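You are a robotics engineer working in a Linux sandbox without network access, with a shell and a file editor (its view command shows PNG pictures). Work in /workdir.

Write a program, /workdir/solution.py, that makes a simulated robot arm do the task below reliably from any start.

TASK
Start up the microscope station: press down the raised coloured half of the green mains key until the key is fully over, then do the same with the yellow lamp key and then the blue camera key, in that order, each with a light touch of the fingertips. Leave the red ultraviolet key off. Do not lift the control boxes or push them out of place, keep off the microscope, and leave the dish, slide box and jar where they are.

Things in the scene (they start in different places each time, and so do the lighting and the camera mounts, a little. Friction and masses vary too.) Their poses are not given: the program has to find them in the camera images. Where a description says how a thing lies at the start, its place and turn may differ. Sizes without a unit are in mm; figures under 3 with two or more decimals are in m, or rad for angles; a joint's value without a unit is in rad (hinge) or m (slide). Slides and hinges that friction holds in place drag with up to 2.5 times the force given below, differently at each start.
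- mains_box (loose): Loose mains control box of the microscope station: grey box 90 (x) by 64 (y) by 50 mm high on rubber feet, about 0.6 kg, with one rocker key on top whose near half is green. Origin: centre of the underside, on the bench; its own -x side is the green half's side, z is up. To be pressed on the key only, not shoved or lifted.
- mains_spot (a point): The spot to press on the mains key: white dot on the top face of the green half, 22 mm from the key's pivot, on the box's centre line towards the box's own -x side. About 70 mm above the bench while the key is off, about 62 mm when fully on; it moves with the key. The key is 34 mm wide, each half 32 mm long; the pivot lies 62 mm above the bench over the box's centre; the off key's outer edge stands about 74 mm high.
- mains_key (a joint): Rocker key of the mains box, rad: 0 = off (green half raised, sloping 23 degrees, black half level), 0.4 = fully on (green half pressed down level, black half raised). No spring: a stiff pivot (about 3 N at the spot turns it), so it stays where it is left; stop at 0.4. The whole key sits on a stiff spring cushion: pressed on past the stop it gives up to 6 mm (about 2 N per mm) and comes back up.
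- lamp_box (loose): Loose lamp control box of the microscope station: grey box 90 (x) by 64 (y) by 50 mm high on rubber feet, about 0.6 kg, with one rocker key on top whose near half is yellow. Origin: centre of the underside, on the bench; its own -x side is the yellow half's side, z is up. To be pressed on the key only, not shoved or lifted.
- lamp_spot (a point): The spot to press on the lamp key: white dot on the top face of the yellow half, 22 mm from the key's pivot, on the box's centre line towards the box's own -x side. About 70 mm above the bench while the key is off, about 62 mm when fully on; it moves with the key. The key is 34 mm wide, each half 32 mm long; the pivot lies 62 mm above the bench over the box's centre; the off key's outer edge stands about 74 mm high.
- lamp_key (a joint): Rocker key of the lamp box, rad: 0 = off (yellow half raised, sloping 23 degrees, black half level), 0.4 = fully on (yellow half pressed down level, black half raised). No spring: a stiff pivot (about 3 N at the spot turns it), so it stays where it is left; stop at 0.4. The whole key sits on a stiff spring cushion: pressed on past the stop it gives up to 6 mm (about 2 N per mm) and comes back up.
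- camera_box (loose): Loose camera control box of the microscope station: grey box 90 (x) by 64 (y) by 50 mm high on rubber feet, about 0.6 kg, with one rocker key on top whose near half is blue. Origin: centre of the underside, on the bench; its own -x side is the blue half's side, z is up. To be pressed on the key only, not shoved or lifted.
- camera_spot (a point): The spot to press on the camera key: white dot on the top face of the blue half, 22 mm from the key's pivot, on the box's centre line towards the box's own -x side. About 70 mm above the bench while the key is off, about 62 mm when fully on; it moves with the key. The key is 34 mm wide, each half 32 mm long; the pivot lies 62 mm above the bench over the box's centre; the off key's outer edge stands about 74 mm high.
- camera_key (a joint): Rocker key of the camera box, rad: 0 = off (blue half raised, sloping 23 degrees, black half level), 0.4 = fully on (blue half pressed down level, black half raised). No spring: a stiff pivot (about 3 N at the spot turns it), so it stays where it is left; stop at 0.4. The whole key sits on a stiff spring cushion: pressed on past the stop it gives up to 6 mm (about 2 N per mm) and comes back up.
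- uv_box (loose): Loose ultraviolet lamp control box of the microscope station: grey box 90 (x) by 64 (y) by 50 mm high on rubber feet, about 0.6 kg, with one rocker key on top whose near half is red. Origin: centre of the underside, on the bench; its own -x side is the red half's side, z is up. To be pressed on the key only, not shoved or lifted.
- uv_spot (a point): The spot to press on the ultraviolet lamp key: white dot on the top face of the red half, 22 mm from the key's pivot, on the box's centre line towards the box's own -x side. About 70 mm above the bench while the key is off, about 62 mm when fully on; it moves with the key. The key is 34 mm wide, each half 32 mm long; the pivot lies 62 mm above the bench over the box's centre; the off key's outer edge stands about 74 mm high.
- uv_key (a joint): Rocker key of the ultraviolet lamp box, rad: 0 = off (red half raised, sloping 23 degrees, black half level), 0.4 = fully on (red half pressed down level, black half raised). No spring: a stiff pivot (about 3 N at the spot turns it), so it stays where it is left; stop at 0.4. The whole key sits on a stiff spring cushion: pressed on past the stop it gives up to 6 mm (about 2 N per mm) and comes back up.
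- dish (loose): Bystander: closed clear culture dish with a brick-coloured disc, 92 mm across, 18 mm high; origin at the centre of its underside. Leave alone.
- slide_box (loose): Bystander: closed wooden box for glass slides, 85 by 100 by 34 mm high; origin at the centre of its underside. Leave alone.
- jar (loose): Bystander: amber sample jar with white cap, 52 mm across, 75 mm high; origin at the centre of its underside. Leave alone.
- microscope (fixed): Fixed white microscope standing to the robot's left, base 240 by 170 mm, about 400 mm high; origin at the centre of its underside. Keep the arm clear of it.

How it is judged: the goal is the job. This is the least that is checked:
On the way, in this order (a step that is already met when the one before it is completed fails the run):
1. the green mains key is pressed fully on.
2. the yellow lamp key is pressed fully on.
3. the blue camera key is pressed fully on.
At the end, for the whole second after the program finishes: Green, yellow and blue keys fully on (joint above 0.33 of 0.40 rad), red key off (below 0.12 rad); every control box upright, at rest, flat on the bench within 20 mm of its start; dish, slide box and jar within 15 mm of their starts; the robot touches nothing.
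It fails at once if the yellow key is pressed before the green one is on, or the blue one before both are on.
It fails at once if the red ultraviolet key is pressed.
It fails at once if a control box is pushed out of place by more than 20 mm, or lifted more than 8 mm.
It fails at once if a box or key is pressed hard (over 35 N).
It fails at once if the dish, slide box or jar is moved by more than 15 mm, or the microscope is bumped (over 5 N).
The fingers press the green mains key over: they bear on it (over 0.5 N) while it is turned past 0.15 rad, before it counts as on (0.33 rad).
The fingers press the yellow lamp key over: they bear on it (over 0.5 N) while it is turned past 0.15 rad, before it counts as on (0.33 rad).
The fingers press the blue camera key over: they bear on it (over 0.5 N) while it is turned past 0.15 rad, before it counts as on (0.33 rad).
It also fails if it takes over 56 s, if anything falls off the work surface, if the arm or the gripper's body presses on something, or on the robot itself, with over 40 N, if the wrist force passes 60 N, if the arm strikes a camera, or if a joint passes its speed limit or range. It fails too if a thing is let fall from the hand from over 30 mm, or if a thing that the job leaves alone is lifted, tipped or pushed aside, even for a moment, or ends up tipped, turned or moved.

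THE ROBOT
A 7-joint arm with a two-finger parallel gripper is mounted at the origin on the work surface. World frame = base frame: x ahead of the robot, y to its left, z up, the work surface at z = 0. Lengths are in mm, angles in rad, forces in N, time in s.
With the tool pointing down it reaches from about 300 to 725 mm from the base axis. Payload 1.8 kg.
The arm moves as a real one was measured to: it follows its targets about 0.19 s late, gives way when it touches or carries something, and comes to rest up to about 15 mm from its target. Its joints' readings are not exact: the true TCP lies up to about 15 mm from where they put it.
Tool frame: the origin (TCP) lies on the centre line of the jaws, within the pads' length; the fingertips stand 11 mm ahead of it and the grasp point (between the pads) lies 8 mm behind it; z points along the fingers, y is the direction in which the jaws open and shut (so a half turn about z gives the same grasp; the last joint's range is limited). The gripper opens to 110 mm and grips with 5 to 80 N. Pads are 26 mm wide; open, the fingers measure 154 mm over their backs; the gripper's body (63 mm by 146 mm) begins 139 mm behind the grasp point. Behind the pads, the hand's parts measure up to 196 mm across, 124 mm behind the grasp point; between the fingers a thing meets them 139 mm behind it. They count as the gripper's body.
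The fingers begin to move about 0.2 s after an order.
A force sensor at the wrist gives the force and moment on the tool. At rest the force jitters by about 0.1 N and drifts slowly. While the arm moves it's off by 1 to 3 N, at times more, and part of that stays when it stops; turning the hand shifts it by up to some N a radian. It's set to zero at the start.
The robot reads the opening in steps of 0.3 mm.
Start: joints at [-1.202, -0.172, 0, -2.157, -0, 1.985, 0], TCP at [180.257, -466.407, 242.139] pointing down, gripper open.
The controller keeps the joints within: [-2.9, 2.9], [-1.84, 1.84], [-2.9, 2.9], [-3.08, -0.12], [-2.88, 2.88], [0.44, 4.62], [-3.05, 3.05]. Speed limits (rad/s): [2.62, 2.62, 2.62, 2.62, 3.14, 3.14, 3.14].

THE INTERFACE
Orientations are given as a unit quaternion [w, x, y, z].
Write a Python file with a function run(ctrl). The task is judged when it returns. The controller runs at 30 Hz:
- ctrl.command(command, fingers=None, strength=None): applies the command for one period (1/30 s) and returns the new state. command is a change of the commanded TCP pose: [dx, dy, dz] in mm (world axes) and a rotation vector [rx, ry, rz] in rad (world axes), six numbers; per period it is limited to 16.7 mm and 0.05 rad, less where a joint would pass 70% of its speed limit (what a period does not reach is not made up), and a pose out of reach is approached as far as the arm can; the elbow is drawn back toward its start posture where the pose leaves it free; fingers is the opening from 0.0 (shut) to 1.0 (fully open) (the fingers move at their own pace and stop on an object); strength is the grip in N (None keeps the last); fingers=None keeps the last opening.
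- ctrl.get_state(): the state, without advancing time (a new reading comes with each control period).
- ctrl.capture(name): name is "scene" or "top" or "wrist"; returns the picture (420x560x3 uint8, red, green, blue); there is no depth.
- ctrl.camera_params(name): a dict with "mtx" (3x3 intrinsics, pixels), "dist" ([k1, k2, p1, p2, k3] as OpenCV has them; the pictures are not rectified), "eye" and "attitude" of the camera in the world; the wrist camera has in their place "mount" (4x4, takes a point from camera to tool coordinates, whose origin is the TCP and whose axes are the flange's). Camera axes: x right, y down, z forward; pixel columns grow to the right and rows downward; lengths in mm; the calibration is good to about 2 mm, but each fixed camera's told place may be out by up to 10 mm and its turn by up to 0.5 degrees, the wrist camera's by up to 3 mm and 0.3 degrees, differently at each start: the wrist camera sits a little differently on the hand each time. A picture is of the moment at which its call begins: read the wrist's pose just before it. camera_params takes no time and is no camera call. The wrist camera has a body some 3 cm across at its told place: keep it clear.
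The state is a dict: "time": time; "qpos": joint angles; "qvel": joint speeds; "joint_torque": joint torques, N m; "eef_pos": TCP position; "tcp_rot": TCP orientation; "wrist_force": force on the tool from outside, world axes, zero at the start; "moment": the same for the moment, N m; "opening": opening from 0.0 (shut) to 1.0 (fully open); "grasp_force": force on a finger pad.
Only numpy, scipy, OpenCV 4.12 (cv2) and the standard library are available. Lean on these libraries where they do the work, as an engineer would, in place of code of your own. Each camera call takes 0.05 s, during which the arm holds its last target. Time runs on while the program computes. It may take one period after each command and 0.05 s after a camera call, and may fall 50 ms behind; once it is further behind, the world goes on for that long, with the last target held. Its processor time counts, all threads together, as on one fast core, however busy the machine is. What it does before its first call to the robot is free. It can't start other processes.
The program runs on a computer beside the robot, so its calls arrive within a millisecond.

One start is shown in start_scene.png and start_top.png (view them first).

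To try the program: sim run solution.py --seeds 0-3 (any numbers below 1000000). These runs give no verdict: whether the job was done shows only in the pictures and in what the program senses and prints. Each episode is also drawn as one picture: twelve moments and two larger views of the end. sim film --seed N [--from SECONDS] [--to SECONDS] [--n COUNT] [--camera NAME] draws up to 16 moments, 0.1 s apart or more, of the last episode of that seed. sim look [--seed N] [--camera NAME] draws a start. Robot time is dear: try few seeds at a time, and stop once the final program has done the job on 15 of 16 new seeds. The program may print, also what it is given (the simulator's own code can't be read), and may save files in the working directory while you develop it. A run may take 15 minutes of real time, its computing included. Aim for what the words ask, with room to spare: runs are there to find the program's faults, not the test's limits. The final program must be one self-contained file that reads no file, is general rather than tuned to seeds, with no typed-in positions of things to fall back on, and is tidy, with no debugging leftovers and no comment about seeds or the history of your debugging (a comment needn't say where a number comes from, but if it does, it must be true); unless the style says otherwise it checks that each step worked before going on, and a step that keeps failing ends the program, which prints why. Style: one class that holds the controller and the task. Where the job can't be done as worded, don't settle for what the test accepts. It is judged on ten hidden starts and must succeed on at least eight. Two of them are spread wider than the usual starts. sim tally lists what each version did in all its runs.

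View /workdir/start_scene.png

View /workdir/start_top.png

```bash
cd /workdir; ls -la; sim --help; nproc; python3 -c "import cv2,scipy;print(cv2.__version__,scipy.__version__)"
```

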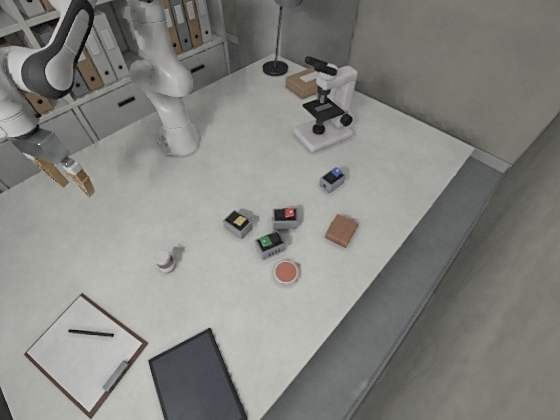

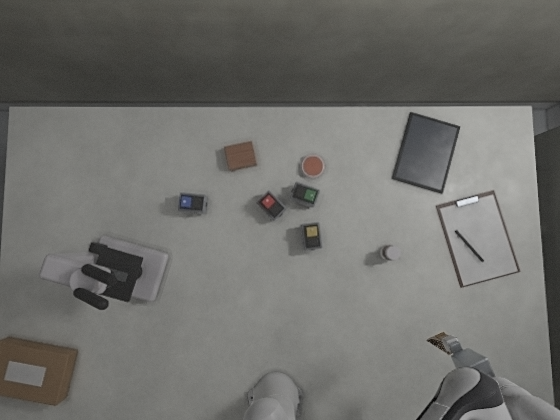

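```text
total 568
drwxr-xr-x  3 agent agent   4096 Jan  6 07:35 .
drwxr-xr-x 23 root  root    4096 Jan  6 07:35 ..
drwxr-xr-x  2 agent agent   4096 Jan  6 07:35 pics
-rw-r--r--  1 agent agent 292863 Jan  1  1970 start_scene.png
-rw-r--r--  1 agent agent 273262 Jan  1  1970 start_top.png
usage: sim [-h] {run,look,film,tally} ...

positional arguments:
  {run,look,film,tally}

options:
  -h, --help            show this help message and exit
4
4.12.0 1.16.1
```

```bash
cd /workdir; sim run --help; sim look --help; sim film --help; for s in 1 2 3 4 5 6; do sim look --seed $s --camera top; done; sim look --seed 1 --camera wrist; ls pics
```

```text
usage: sim run [-h] [--seeds SEEDS] [--film] program

positional arguments:
  program

options:
  -h, --help     show this help message and exit
  --seeds SEEDS
  --film
usage: sim look [-h] [--seed SEED] [--camera CAMERA]

options:
  -h, --help       show this help message and exit
  --seed SEED
  --camera CAMERA
usage: sim film [-h] [--seed SEED] [--from START] [--to STOP] [--n N]
                [--camera CAMERA]

options:
  -h, --help       show this help message and exit
  --seed SEED
  --from START
  --to STOP
  --n N
  --camera CAMERA
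picture: /workdir/pics/look_1.png
picture: /workdir/pics/look_2.png
picture: /workdir/pics/look_3.png
picture: /workdir/pics/look_4.png
picture: /workdir/pics/look_5.png
picture: /workdir/pics/look_6.png
picture: /workdir/pics/look_7.png
look_1.png
look_2.png
look_3.png
look_4.png
look_5.png
look_6.png
look_7.png
```

```bash
cd /workdir; python3 -c "
import cv2,numpy as np
I=[cv2.imread(f'pics/look_{i}.png') for i in range(1,8)]
print([i.shape for i in I])
cv2.imwrite('m.png',np.vstack([np.hstack(I[:3]),np.hstack(I[3:6])]))"
cat > p0.py <<E
def run(ctrl):
    print(ctrl.get_state())
    for n in ['scene','top','wrist']: print(n,ctrl.camera_params(n))
E
sim run p0.py --seeds 0
```

View /workdir/m.png

View /workdir/pics/look_7.png

```text
[(420, 560, 3), (420, 560, 3), (420, 560, 3), (420, 560, 3), (420, 560, 3), (420, 560, 3), (420, 560, 3)]
seed 0: ran (1.3 s)
  peaks (forces smoothed over 0.04 s; joint_speed as a share of its limit): {'wrist_N': 0.05, 'joint_speed': 0.0}
  printed:
    {'time': 0.0, 'qpos': array([-1.20200276e+00, -1.72897502e-01,  5.38715116e-06, -2.15840358e+00,
           -3.04762838e-07,  1.98519419e+00,  5.33609129e-06]), 'qvel': array([-0.0015265 , -0.00112106, -0.00136581, -0.00049508,  0.00078363,
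            0.00227069,  0.00053111]), 'joint_torque': array([-4.58081820e-03, -2.70351224e+01, -1.96657876e-01,  2.51754697e+01,
            7.40710581e-01,  2.64044616e+00,  2.67423467e-02]), 'eef_pos': array([ 180.06429946, -465.90653387,  241.93804236]), 'tcp_rot': array([-8.76835710e-05,  8.24769795e-01, -5.65468621e-01, -1.28959328e-04]), 'wrist_force': array([0., 0., 0.]), 'moment': array([-0.00187385, -0.00121208, -0.00281857]), 'grasp_force': 0.0, 'opening': 0.9995294117647059}
    scene {'mtx': array([[281.31358043,   0.        , 278.06646218],
           [  0.        , 281.31358043, 209.63954922],
           [  0.        ,   0.        ,   1.        ]]), 'dist': array([-0.04623277,  0.        ,  0.        ,  0.        ,  0.        ]), 'eye': array([1004.54089826, -427.80605963,  893.94991452]), 'attitude': array([-0.28616195,  0.88343426,  0.3532708 , -0.11337986])}
    top {'mtx': array([[348.51636193,   0.        , 276.74518215],
           [  0.        , 348.51636193, 208.97925279],
           [  0.        ,   0.        ,   1.        ]]), 'dist': array([0.01237133, 0.        , 0.        , 0.        , 0.        ]), 'eye': array([ 527.62333543,   -6.35813434, 1209.99197085]), 'attitude': array([ 0.02515722, -0.70304289,  0.710201  , -0.0266899 ])}
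    wrist {'mtx': array([[313.33311463,   0.        , 278.73499898],
           [  0.        , 313.33311463, 208.71078642],
           [  0.        ,   0.        ,   1.        ]]), 'dist': array([-0.00043101,  0.        ,  0.        ,  0.        ,  0.        ]), 'mount': array([[ 3.83663118e-04, -9.80147296e-01, -1.98270348e-01,
             6.50989429e+01],
           [ 9.99999542e-01,  2.02106082e-04,  9.35940317e-04,
             4.51504924e+00],
           [-8.77287728e-04, -1.98270616e-01,  9.80146924e-01,
            -2.11480278e+02],
           [ 0.00000000e+00,  0.00000000e+00,  0.00000000e+00,
             1.00000000e+00]])}
1 run
```

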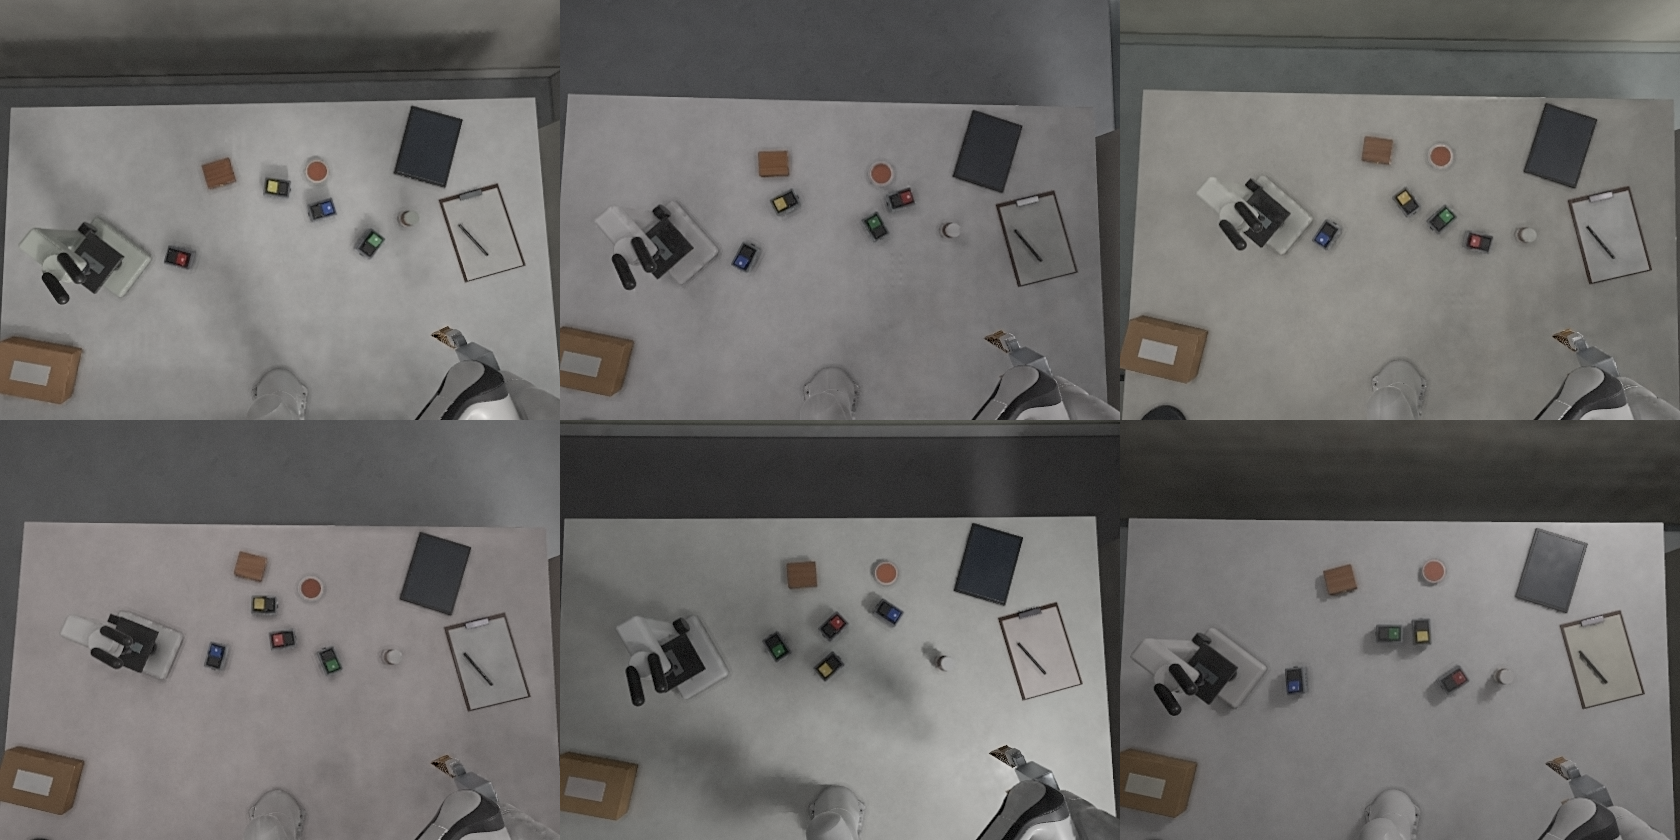

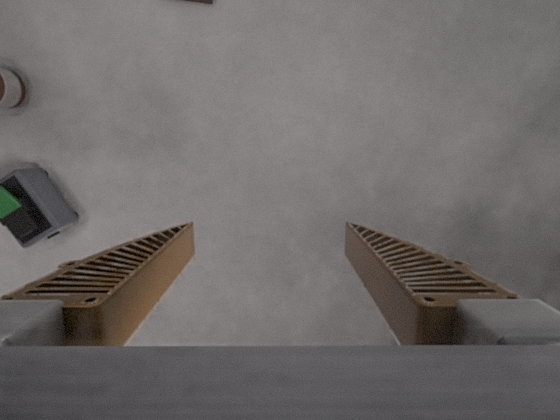

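```bash
cd /workdir; mkdir -p d; cat > p1.py <<'E'
import numpy as np, cv2, pickle
from scipy.spatial.transform import Rotation as R
def rot(q): return R.from_quat(q,scalar_first=True)
def run(ctrl):
    log=[];pics=[]
    s=ctrl.get_state(); P=s['eef_pos'].copy(); Y=[-1.202]
    cp={n:ctrl.camera_params(n) for n in ['top','scene','wrist']}
    def snap(n):
        s=ctrl.get_state(); im=ctrl.capture(n); pics.append((n,s,im)); return s,im
    def step(d,dy=0):
        P[:]+=d;Y[0]+=dy
        s=ctrl.command([*d,0,0,dy],fingers=0.,strength=40); log.append((P.copy(),Y[0],s)); return s
    def move(p,y,T):
        p0=P.copy();y0=Y[0];n=int(T*30)
        for i in range(1,n+1):
            u=i/n;u=u**3*(10-15*u+6*u*u)
            step(p0+(p-p0)*u-P,y0+(y-y0)*u-Y[0])
    def wait(T):
        for i in range(int(T*30)): step(np.zeros(3))
    def find(im):
        h=cv2.cvtColor(im,cv2.COLOR_RGB2HSV); m=cv2.inRange(h,(50,90,40),(85,255,255))
        n,l,st,c=cv2.connectedComponentsWithStats(m); i=1+st[1:,4].argmax(); return c[i]
    def back(c,px,Rm,eye):
        u=cv2.undistortPoints(np.array([[px]],float),c['mtx'],c['dist'])[0,0]; d=Rm@[*u,1]; return eye+d*(68-eye[2])/d[2]
    snap('scene');s,im=snap('top'); c=cp['top']; g=back(c,find(im),rot(c['attitude']).as_matrix(),c['eye']); print(g)
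    move(np.array([g[0]-50,g[1],140]),0,3); wait(1.5)
    def wl():
        s,im=snap('wrist');c=cp['wrist'];Rt=rot(s['tcp_rot']).as_matrix()
        g=back(c,find(im),Rt@c['mount'][:3,:3],s['eef_pos']+Rt@c['mount'][:3,3]);print(g,s['eef_pos'],P); return g
    g=wl(); snap('top');snap('scene')
    move(P+np.array([g[0]-30,g[1],110])-ctrl.get_state()['eef_pos'],0,1);wait(1);g=wl()
    move(P+np.array([g[0],g[1],100])-ctrl.get_state()['eef_pos'],0,1);wait(1);snap('wrist')
    f0=ctrl.get_state()['wrist_force']
    for i in range(150):
        s=step(np.array([0,0,-.4]))
        if s['wrist_force'][2]-f0[2]>12:break
    wait(.5);snap('wrist');snap('scene')
    move(P+[0,0,45],0,1)
    move(P+[-30,0,0],0,.8);wait(.7);wl()
    pickle.dump((cp,log,pics),open('d/p1.pkl','wb'))
E
sim run p1.py --seeds 1; python3 -c "import matplotlib; print(1)"
python3 -c "
import pickle,cv2,numpy as np
cp,log,pics=pickle.load(open('d/p1.pkl','rb'))
np.set_printoptions(precision=2,suppress=True,linewidth=200)
from scipy.spatial.transform import Rotation as R
for P,y,s in log[60::4]: print(round(s['time'],2),P,s['eef_pos']-P,s['eef_pos'][2].round(1),s['wrist_force'],(R.from_quat(s['tcp_rot'],scalar_first=True)*R.from_euler('xz',[np.pi,y]).inv()).as_rotvec()*1000,round(s['opening'],3))
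W=[p[2][:,:,::-1] for p in pics if p[0]=='wrist']+[pics[-2][2][:,:,::-1]]
cv2.imwrite('m.png',np.vstack([np.hstack(W[:3]),np.hstack(W[3:6])]))"
```

View /workdir/m.png

```text
seed 1: ran (17.4 s)
  peaks (forces smoothed over 0.04 s; joint_speed as a share of its limit): {'wrist_N': 12.86, 'joint_speed': 0.11}
  printed:
    [ 509.47009694 -300.67709922   68.        ]
    [ 511.11688673 -332.90436632   68.        ] [ 452.82552718 -294.69930231  139.71423623] [ 459.47009694 -300.67709922  140.        ]
    [ 496.47416126 -327.72021509   68.        ] [ 482.62558058 -332.65656556  109.77586259] [ 487.79337098 -338.83195332  110.29711249]
    [ 497.69441925 -333.74497275   68.        ] [ 475.17610009 -335.20869763   92.17055705] [ 471.66607861 -333.86853869   96.32903189]
seed 1 drawn, picture: /workdir/pics/film_2_1.png
1 run
2.13 [ 405.35 -332.68  159.74] [-34.35 -11.87  10.19] 169.9 [ 0.9   3.74 -0.33] [  -5.32   14.11 -137.08] 0.003
2.27 [ 421.76 -322.98  153.76] [-32.24  -8.2    8.21] 162.0 [2.26 3.25 0.19] [  -3.18   11.96 -123.94] 0.003
2.4 [ 435.24 -315.01  148.84] [-28.54  -5.05   7.  ] 155.8 [1.91 3.09 0.56] [  -0.32    9.06 -108.38] 0.003
2.53 [ 445.57 -308.9   145.07] [-23.99  -2.13   5.75] 150.8 [1.54 4.22 0.08] [  3.2    6.35 -91.18] 0.003
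2.67 [ 452.77 -304.64  142.44] [-19.29   0.65   4.15] 146.6 [1.78 3.95 0.57] [  6.91   4.45 -73.31] 0.003
2.8 [ 457.08 -302.09  140.87] [-14.75   3.21   2.44] 143.3 [1.58 3.84 0.39] [ 10.16   3.31 -55.88] 0.003
2.93 [ 459.03 -300.94  140.16] [-10.64   5.55   0.95] 141.1 [1.37 3.97 0.28] [ 12.59   2.68 -40.29] 0.003
3.07 [ 459.47 -300.68  140.  ] [-7.51  7.35 -0.03] 140.0 [1.47 4.03 0.02] [ 14.04   2.41 -28.55] 0.003
3.2 [ 459.47 -300.68  140.  ] [-6.18  7.74 -0.36] 139.6 [ 1.66  4.11 -0.01] [ 14.32   2.31 -22.95] 0.003
3.33 [ 459.47 -300.68  140.  ] [-6.12  7.15 -0.27] 139.7 [ 1.34  4.   -0.07] [ 13.85   2.17 -21.37] 0.003
3.47 [ 459.47 -300.68  140.  ] [-6.31  6.61 -0.17] 139.8 [1.41 3.99 0.16] [ 13.36   2.2  -20.92] 0.003
3.6 [ 459.47 -300.68  140.  ] [-6.39  6.42 -0.17] 139.8 [ 1.47  4.11 -0.08] [ 12.99   2.4  -20.63] 0.003
3.73 [ 459.47 -300.68  140.  ] [-6.4   6.43 -0.21] 139.8 [1.41 4.09 0.04] [ 12.7    2.67 -20.34] 0.003
3.87 [ 459.47 -300.68  140.  ] [-6.41  6.41 -0.23] 139.8 [ 1.43  4.19 -0.04] [ 12.4    2.9  -20.11] 0.003
4.0 [ 459.47 -300.68  140.  ] [-6.45  6.33 -0.24] 139.8 [ 1.45  4.2  -0.02] [ 12.1    3.11 -19.95] 0.003
4.13 [ 459.47 -300.68  140.  ] [-6.5   6.24 -0.25] 139.7 [ 1.46  4.13 -0.05] [ 11.81   3.3  -19.82] 0.003
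4.27 [ 459.47 -300.68  140.  ] [-6.55  6.15 -0.26] 139.7 [ 1.44  4.12 -0.02] [ 11.54   3.48 -19.68] 0.003
4.4 [ 459.47 -300.68  140.  ] [-6.59  6.08 -0.27] 139.7 [1.36 4.14 0.08] [ 11.29   3.66 -19.54] 0.003
4.53 [ 459.47 -300.68  140.  ] [-6.63  6.01 -0.28] 139.7 [ 1.39  4.17 -0.07] [ 11.05   3.84 -19.42] 0.003
4.82 [ 459.55 -300.78  139.92] [-6.75  6.04 -0.22] 139.7 [ 1.42  4.26 -0.09] [ 10.65   4.12 -19.18] 0.003
4.95 [ 461.11 -302.89  138.28] [-8.32  8.08  1.42] 139.7 [1.32 4.12 0.02] [ 10.53   4.17 -19.13] 0.003
5.08 [ 465.41 -308.68  133.77] [-12.12  13.02   5.63] 139.4 [1.05 4.57 0.21] [ 10.35   3.82 -19.14] 0.003
5.22 [ 471.87 -317.38  127.  ] [-16.1   18.42  10.52] 137.5 [1.15 4.72 0.28] [ 10.09   1.85 -19.41] 0.003
5.35 [ 478.8  -326.72  119.73] [-18.32  21.37  13.23] 133.0 [1.06 3.88 0.42] [ 10.72  -0.59 -20.13] 0.003
5.48 [ 484.34 -334.18  113.92] [-17.74  20.33  12.09] 126.0 [1.3  4.23 0.26] [ 12.32  -1.92 -20.97] 0.003
5.62 [ 487.25 -338.1   110.87] [-14.59  15.77   7.48] 118.3 [ 1.31  4.16 -0.14] [ 14.13  -1.42 -21.51] 0.003
5.75 [ 487.79 -338.83  110.3 ] [-10.4   10.49   1.91] 112.2 [ 1.62  4.22 -0.35] [ 16.18  -0.   -21.73] 0.003
5.88 [ 487.79 -338.83  110.3 ] [-7.52  7.73 -1.12] 109.2 [ 1.42  3.81 -0.28] [ 17.29   0.99 -21.48] 0.003
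6.02 [ 487.79 -338.83  110.3 ] [-5.91  6.99 -1.34] 109.0 [ 1.34  4.11 -0.02] [ 16.5    0.37 -20.76] 0.003
6.15 [ 487.79 -338.83  110.3 ] [-5.05  6.81 -0.69] 109.6 [1.36 4.11 0.07] [ 15.19  -0.58 -19.97] 0.003
6.28 [ 487.79 -338.83  110.3 ] [-4.82  6.65 -0.47] 109.8 [ 1.25  4.08 -0.02] [ 14.44  -0.7  -19.75] 0.003
6.42 [ 487.79 -338.83  110.3 ] [-4.93  6.49 -0.48] 109.8 [1.25 4.05 0.1 ] [ 13.99  -0.38 -19.83] 0.003
6.55 [ 487.79 -338.83  110.3 ] [-5.06  6.32 -0.5 ] 109.8 [1.31 4.13 0.03] [ 13.58  -0.06 -19.78] 0.003
6.68 [ 487.79 -338.83  110.3 ] [-5.14  6.21 -0.51] 109.8 [ 1.25  4.03 -0.03] [ 13.19   0.23 -19.64] 0.003
6.87 [ 487.83 -338.82  110.27] [-5.25  6.1  -0.51] 109.8 [1.36 4.11 0.03] [ 12.7    0.6  -19.43] 0.003
7.0 [ 488.6  -338.54  109.73] [-6.05  5.79  0.02] 109.8 [1.33 4.09 0.05] [ 12.44   0.8  -19.31] 0.003
7.13 [ 490.7  -337.79  108.25] [-8.04  5.21  1.49] 109.7 [1.2  4.11 0.21] [ 12.18   1.01 -18.85] 0.003
7.27 [ 493.87 -336.66  106.02] [-10.41   4.86   3.35] 109.4 [1.22 3.78 0.09] [ 12.24   1.42 -16.91] 0.003
7.4 [ 497.26 -335.44  103.63] [-11.91   5.06   4.44] 108.1 [1.2  3.75 0.22] [ 13.01   2.37 -13.15] 0.003
7.53 [ 499.98 -334.47  101.72] [-11.71   5.56   4.13] 105.9 [1.21 3.92 0.06] [13.64  2.81 -8.43] 0.003
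7.67 [ 501.4  -333.96  100.72] [-10.17   6.21   2.64] 103.4 [1.4  3.63 0.04] [14.15  3.14 -4.13] 0.003
7.8 [ 501.67 -333.87  100.53] [-8.37  6.67  0.91] 101.4 [1.34 4.   0.34] [14.52  3.63 -1.46] 0.003
7.93 [ 501.67 -333.87  100.53] [-7.48  6.55  0.06] 100.6 [1.47 3.99 0.15] [14.52  4.06 -0.72] 0.003
8.07 [ 501.67 -333.87  100.53] [-7.29  6.07  0.08] 100.6 [1.33 4.19 0.13] [13.99  3.99 -1.05] 0.003
8.2 [ 501.67 -333.87  100.53] [-7.25  5.67  0.28] 100.8 [1.45 4.17 0.15] [13.4   3.82 -1.42] 0.003
8.33 [ 501.67 -333.87  100.53] [-7.25  5.53  0.34] 100.9 [1.39 4.02 0.18] [13.01  3.9  -1.48] 0.003
8.47 [ 501.67 -333.87  100.53] [-7.28  5.5   0.33] 100.9 [1.43 4.02 0.12] [12.74  4.1  -1.41] 0.003
8.6 [ 501.67 -333.87  100.53] [-7.3   5.48  0.32] 100.8 [1.33 4.16 0.12] [12.48  4.3  -1.34] 0.003
8.73 [ 501.67 -333.87  100.53] [-7.34  5.42  0.32] 100.8 [1.43 4.08 0.13] [12.22  4.47 -1.34] 0.003
8.92 [ 501.67 -333.87   99.73] [-7.4   5.34  1.1 ] 100.8 [1.26 4.13 0.15] [11.91  4.71 -1.35] 0.003
9.05 [ 501.67 -333.87   98.13] [-7.45  5.32  2.57] 100.7 [1.41 4.07 0.21] [11.83  4.96 -1.36] 0.003
9.18 [ 501.67 -333.87   96.53] [-7.37  5.2   3.33] 99.9 [1.46 4.05 0.32] [11.72  5.16 -1.37] 0.003
9.32 [ 501.67 -333.87   94.93] [-7.19  5.03  3.42] 98.4 [1.35 4.21 0.11] [11.69  5.41 -1.41] 0.003
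9.45 [ 501.67 -333.87   93.33] [-7.    4.85  3.28] 96.6 [1.3  4.17 0.22] [11.71  5.73 -1.42] 0.003
9.58 [ 501.67 -333.87   91.73] [-6.8   4.68  3.22] 94.9 [1.36 4.26 0.35] [11.68  5.95 -1.44] 0.003
9.72 [ 501.67 -333.87   90.13] [-6.59  4.5   3.29] 93.4 [1.54 4.08 0.27] [11.59  6.09 -1.45] 0.003
9.85 [ 501.67 -333.87   88.53] [-6.38  4.32  3.42] 91.9 [1.31 4.06 0.31] [11.48  6.19 -1.47] 0.003
9.98 [ 501.67 -333.87   86.93] [-6.16  4.14  3.55] 90.5 [1.39 4.19 0.07] [11.37  6.27 -1.48] 0.003
10.12 [ 501.67 -333.87   85.33] [-5.96  3.97  3.64] 89.0 [1.46 3.97 0.21] [11.28  6.38 -1.48] 0.003
10.25 [ 501.67 -333.87   83.73] [-5.76  3.8   3.72] 87.5 [1.52 4.03 0.25] [11.21  6.49 -1.49] 0.003
10.38 [ 501.67 -333.87   82.13] [-5.47  3.59  4.15] 86.3 [1.31 4.22 1.67] [10.87  6.2  -1.49] 0.003
10.52 [ 501.67 -333.87   80.53] [-5.42  3.56  5.67] 86.2 [1.08 4.29 1.96] [10.67  6.18 -1.41] 0.003
10.65 [ 501.67 -333.87   78.93] [-5.37  3.53  6.98] 85.9 [0.95 4.47 2.35] [10.55  6.25 -1.37] 0.003
10.78 [ 501.67 -333.87   77.33] [-5.31  3.48  7.97] 85.3 [0.75 4.81 3.01] [10.5   6.39 -1.32] 0.003
10.92 [ 501.67 -333.87   75.73] [-5.26  3.45  9.13] 84.9 [0.6  4.81 3.78] [10.43  6.49 -1.28] 0.003
11.05 [ 501.67 -333.87   74.13] [-5.21  3.42 10.35] 84.5 [0.33 4.97 4.42] [10.36  6.59 -1.24] 0.003
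11.18 [ 501.67 -333.87   72.53] [-5.17  3.39 11.5 ] 84.0 [0.2  5.05 5.08] [10.31  6.72 -1.2 ] 0.003
11.32 [ 501.67 -333.87   70.93] [-5.06  3.31 12.6 ] 83.5 [0.1  5.23 5.48] [10.16  6.65 -1.18] 0.003
11.45 [ 501.67 -333.87   69.33] [-4.87  3.16 13.4 ] 82.7 [0.08 4.99 5.64] [ 9.92  6.46 -1.18] 0.003
11.58 [ 501.67 -333.87   67.73] [-4.63  2.98 13.96] 81.7 [0.05 5.1  6.  ] [ 9.66  6.21 -1.18] 0.003
11.72 [ 501.67 -333.87   66.13] [-4.41  2.8  14.42] 80.5 [-0.06  4.9   6.22] [ 9.47  6.04 -1.2 ] 0.003
11.85 [ 501.67 -333.87   64.53] [-4.23  2.65 14.87] 79.4 [-0.26  5.05  6.61] [ 9.34  5.98 -1.22] 0.003
11.98 [ 501.67 -333.87   62.93] [-4.09  2.53 15.39] 78.3 [-0.08  4.95  6.81] [ 9.27  5.99 -1.25] 0.003
12.12 [ 501.67 -333.87   61.33] [-4.03  2.47 16.15] 77.5 [-0.35  5.29  7.61] [ 9.24  6.07 -1.24] 0.003
12.25 [ 501.67 -333.87   59.73] [-4.01  2.45 17.29] 77.0 [-0.45  5.46  8.29] [ 9.1   5.99 -1.22] 0.003
12.38 [ 501.67 -333.87   58.13] [-4.    2.44 18.49] 76.6 [-0.58  5.4   8.87] [ 8.83  5.73 -1.21] 0.003
12.52 [ 501.67 -333.87   56.53] [-3.99  2.44 19.65] 76.2 [-0.84  5.63  9.9 ] [ 8.56  5.45 -1.17] 0.003
12.65 [ 501.67 -333.87   54.93] [-3.98  2.44 20.83] 75.8 [-0.87  5.78 10.53] [ 8.31  5.18 -1.13] 0.003
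12.78 [ 501.67 -333.87   53.33] [-3.97  2.44 22.01] 75.3 [-1.13  5.82 11.18] [ 8.06  4.91 -1.11] 0.003
12.92 [ 501.67 -333.87   51.73] [-3.96  2.43 23.21] 74.9 [-1.16  5.94 11.97] [ 7.81  4.64 -1.08] 0.003
13.05 [ 501.67 -333.87   51.33] [-3.95  2.44 23.25] 74.6 [-1.39  6.02 12.58] [ 7.56  4.37 -1.05] 0.003
13.18 [ 501.67 -333.87   51.33] [-3.95  2.43 23.16] 74.5 [-1.35  6.07 12.71] [ 7.43  4.28 -1.03] 0.003
13.32 [ 501.67 -333.87   51.33] [-3.95  2.44 23.16] 74.5 [-1.39  6.1  12.74] [ 7.4   4.31 -1.  ] 0.003
13.45 [ 501.67 -333.87   51.33] [-3.95  2.43 23.16] 74.5 [-1.29  5.95 12.64] [ 7.35  4.35 -0.99] 0.003
13.68 [ 501.67 -333.87   52.19] [-3.95  2.44 22.29] 74.5 [-1.28  6.06 12.61] [ 7.3   4.38 -0.95] 0.003
13.82 [ 501.67 -333.87   56.81] [-3.94  2.44 17.68] 74.5 [-1.34  6.09 12.63] [ 7.28  4.39 -0.94] 0.003
13.95 [ 501.67 -333.87   65.61] [-3.93  2.42  8.93] 74.5 [-1.44  6.08 12.4 ] [ 7.2   4.33 -0.93] 0.003
14.08 [ 501.67 -333.87   76.63] [-3.59  2.2  -0.59] 76.0 [-2.59  6.99  9.63] [ 6.14  2.84 -0.9 ] 0.003
14.22 [ 501.67 -333.87   86.88] [-3.48  2.12 -8.03] 78.8 [-0.92  5.64  4.44] [ 5.12  1.52 -0.84] 0.003
14.35 [ 501.67 -333.87   93.72] [ -2.07   1.06 -12.04] 81.7 [1.1  4.18 0.07] [ 2.17 -2.65 -0.94] 0.003
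14.48 [ 501.67 -333.87   96.21] [  0.16  -0.67 -11.5 ] 84.7 [ 1.19  4.29 -0.35] [-0.94 -7.12 -1.22] 0.003
14.62 [ 501.51 -333.87   96.33] [ 1.37 -1.51 -8.3 ] 88.0 [1.48 4.26 0.07] [-2.33 -9.02 -1.35] 0.003
14.75 [ 498.56 -333.87   96.33] [ 4.49 -1.68 -6.52] 89.8 [1.55 4.08 0.07] [-2.9  -9.75 -1.4 ] 0.003
14.88 [ 491.27 -333.87   96.33] [11.15 -2.14 -6.13] 90.2 [1.65 4.29 0.14] [-2.87 -9.09 -2.47] 0.003
15.02 [ 482.06 -333.87   96.33] [18.03 -3.72 -5.95] 90.4 [1.93 3.61 0.21] [-3.23 -7.55 -6.32] 0.003
15.15 [ 474.77 -333.87   96.33] [18.57 -4.42 -6.21] 90.1 [ 1.71  3.63 -0.05] [ -2.34  -2.78 -11.76] 0.003
15.28 [ 471.82 -333.87   96.33] [12.91 -3.95 -6.08] 90.3 [ 1.28  4.27 -0.19] [ -0.68   2.82 -13.83] 0.003
15.42 [ 471.67 -333.87   96.33] [ 6.88 -3.   -5.21] 91.1 [1.45 3.8  0.29] [  0.53   5.74 -14.49] 0.003
15.55 [ 471.67 -333.87   96.33] [ 4.47 -2.02 -4.26] 92.1 [ 1.43  4.09 -0.  ] [  0.84   6.24 -14.52] 0.003
15.68 [ 471.67 -333.87   96.33] [ 3.82 -1.57 -3.92] 92.4 [ 1.47  4.03 -0.13] [  0.92   6.32 -14.51] 0.003
15.82 [ 471.67 -333.87   96.33] [ 3.62 -1.41 -4.05] 92.3 [ 1.59  3.94 -0.19] [  1.14   6.63 -14.49] 0.003
15.95 [ 471.67 -333.87   96.33] [ 3.52 -1.35 -4.15] 92.2 [ 1.47  3.91 -0.06] [  1.27   6.81 -14.5 ] 0.003
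Traceback (most recent call last):
  File "<string>", line 1, in <module>
    import matplotlib; print(1)
    ^^^^^^^^^^^^^^^^^
ModuleNotFoundError: No module named 'matplotlib'
```

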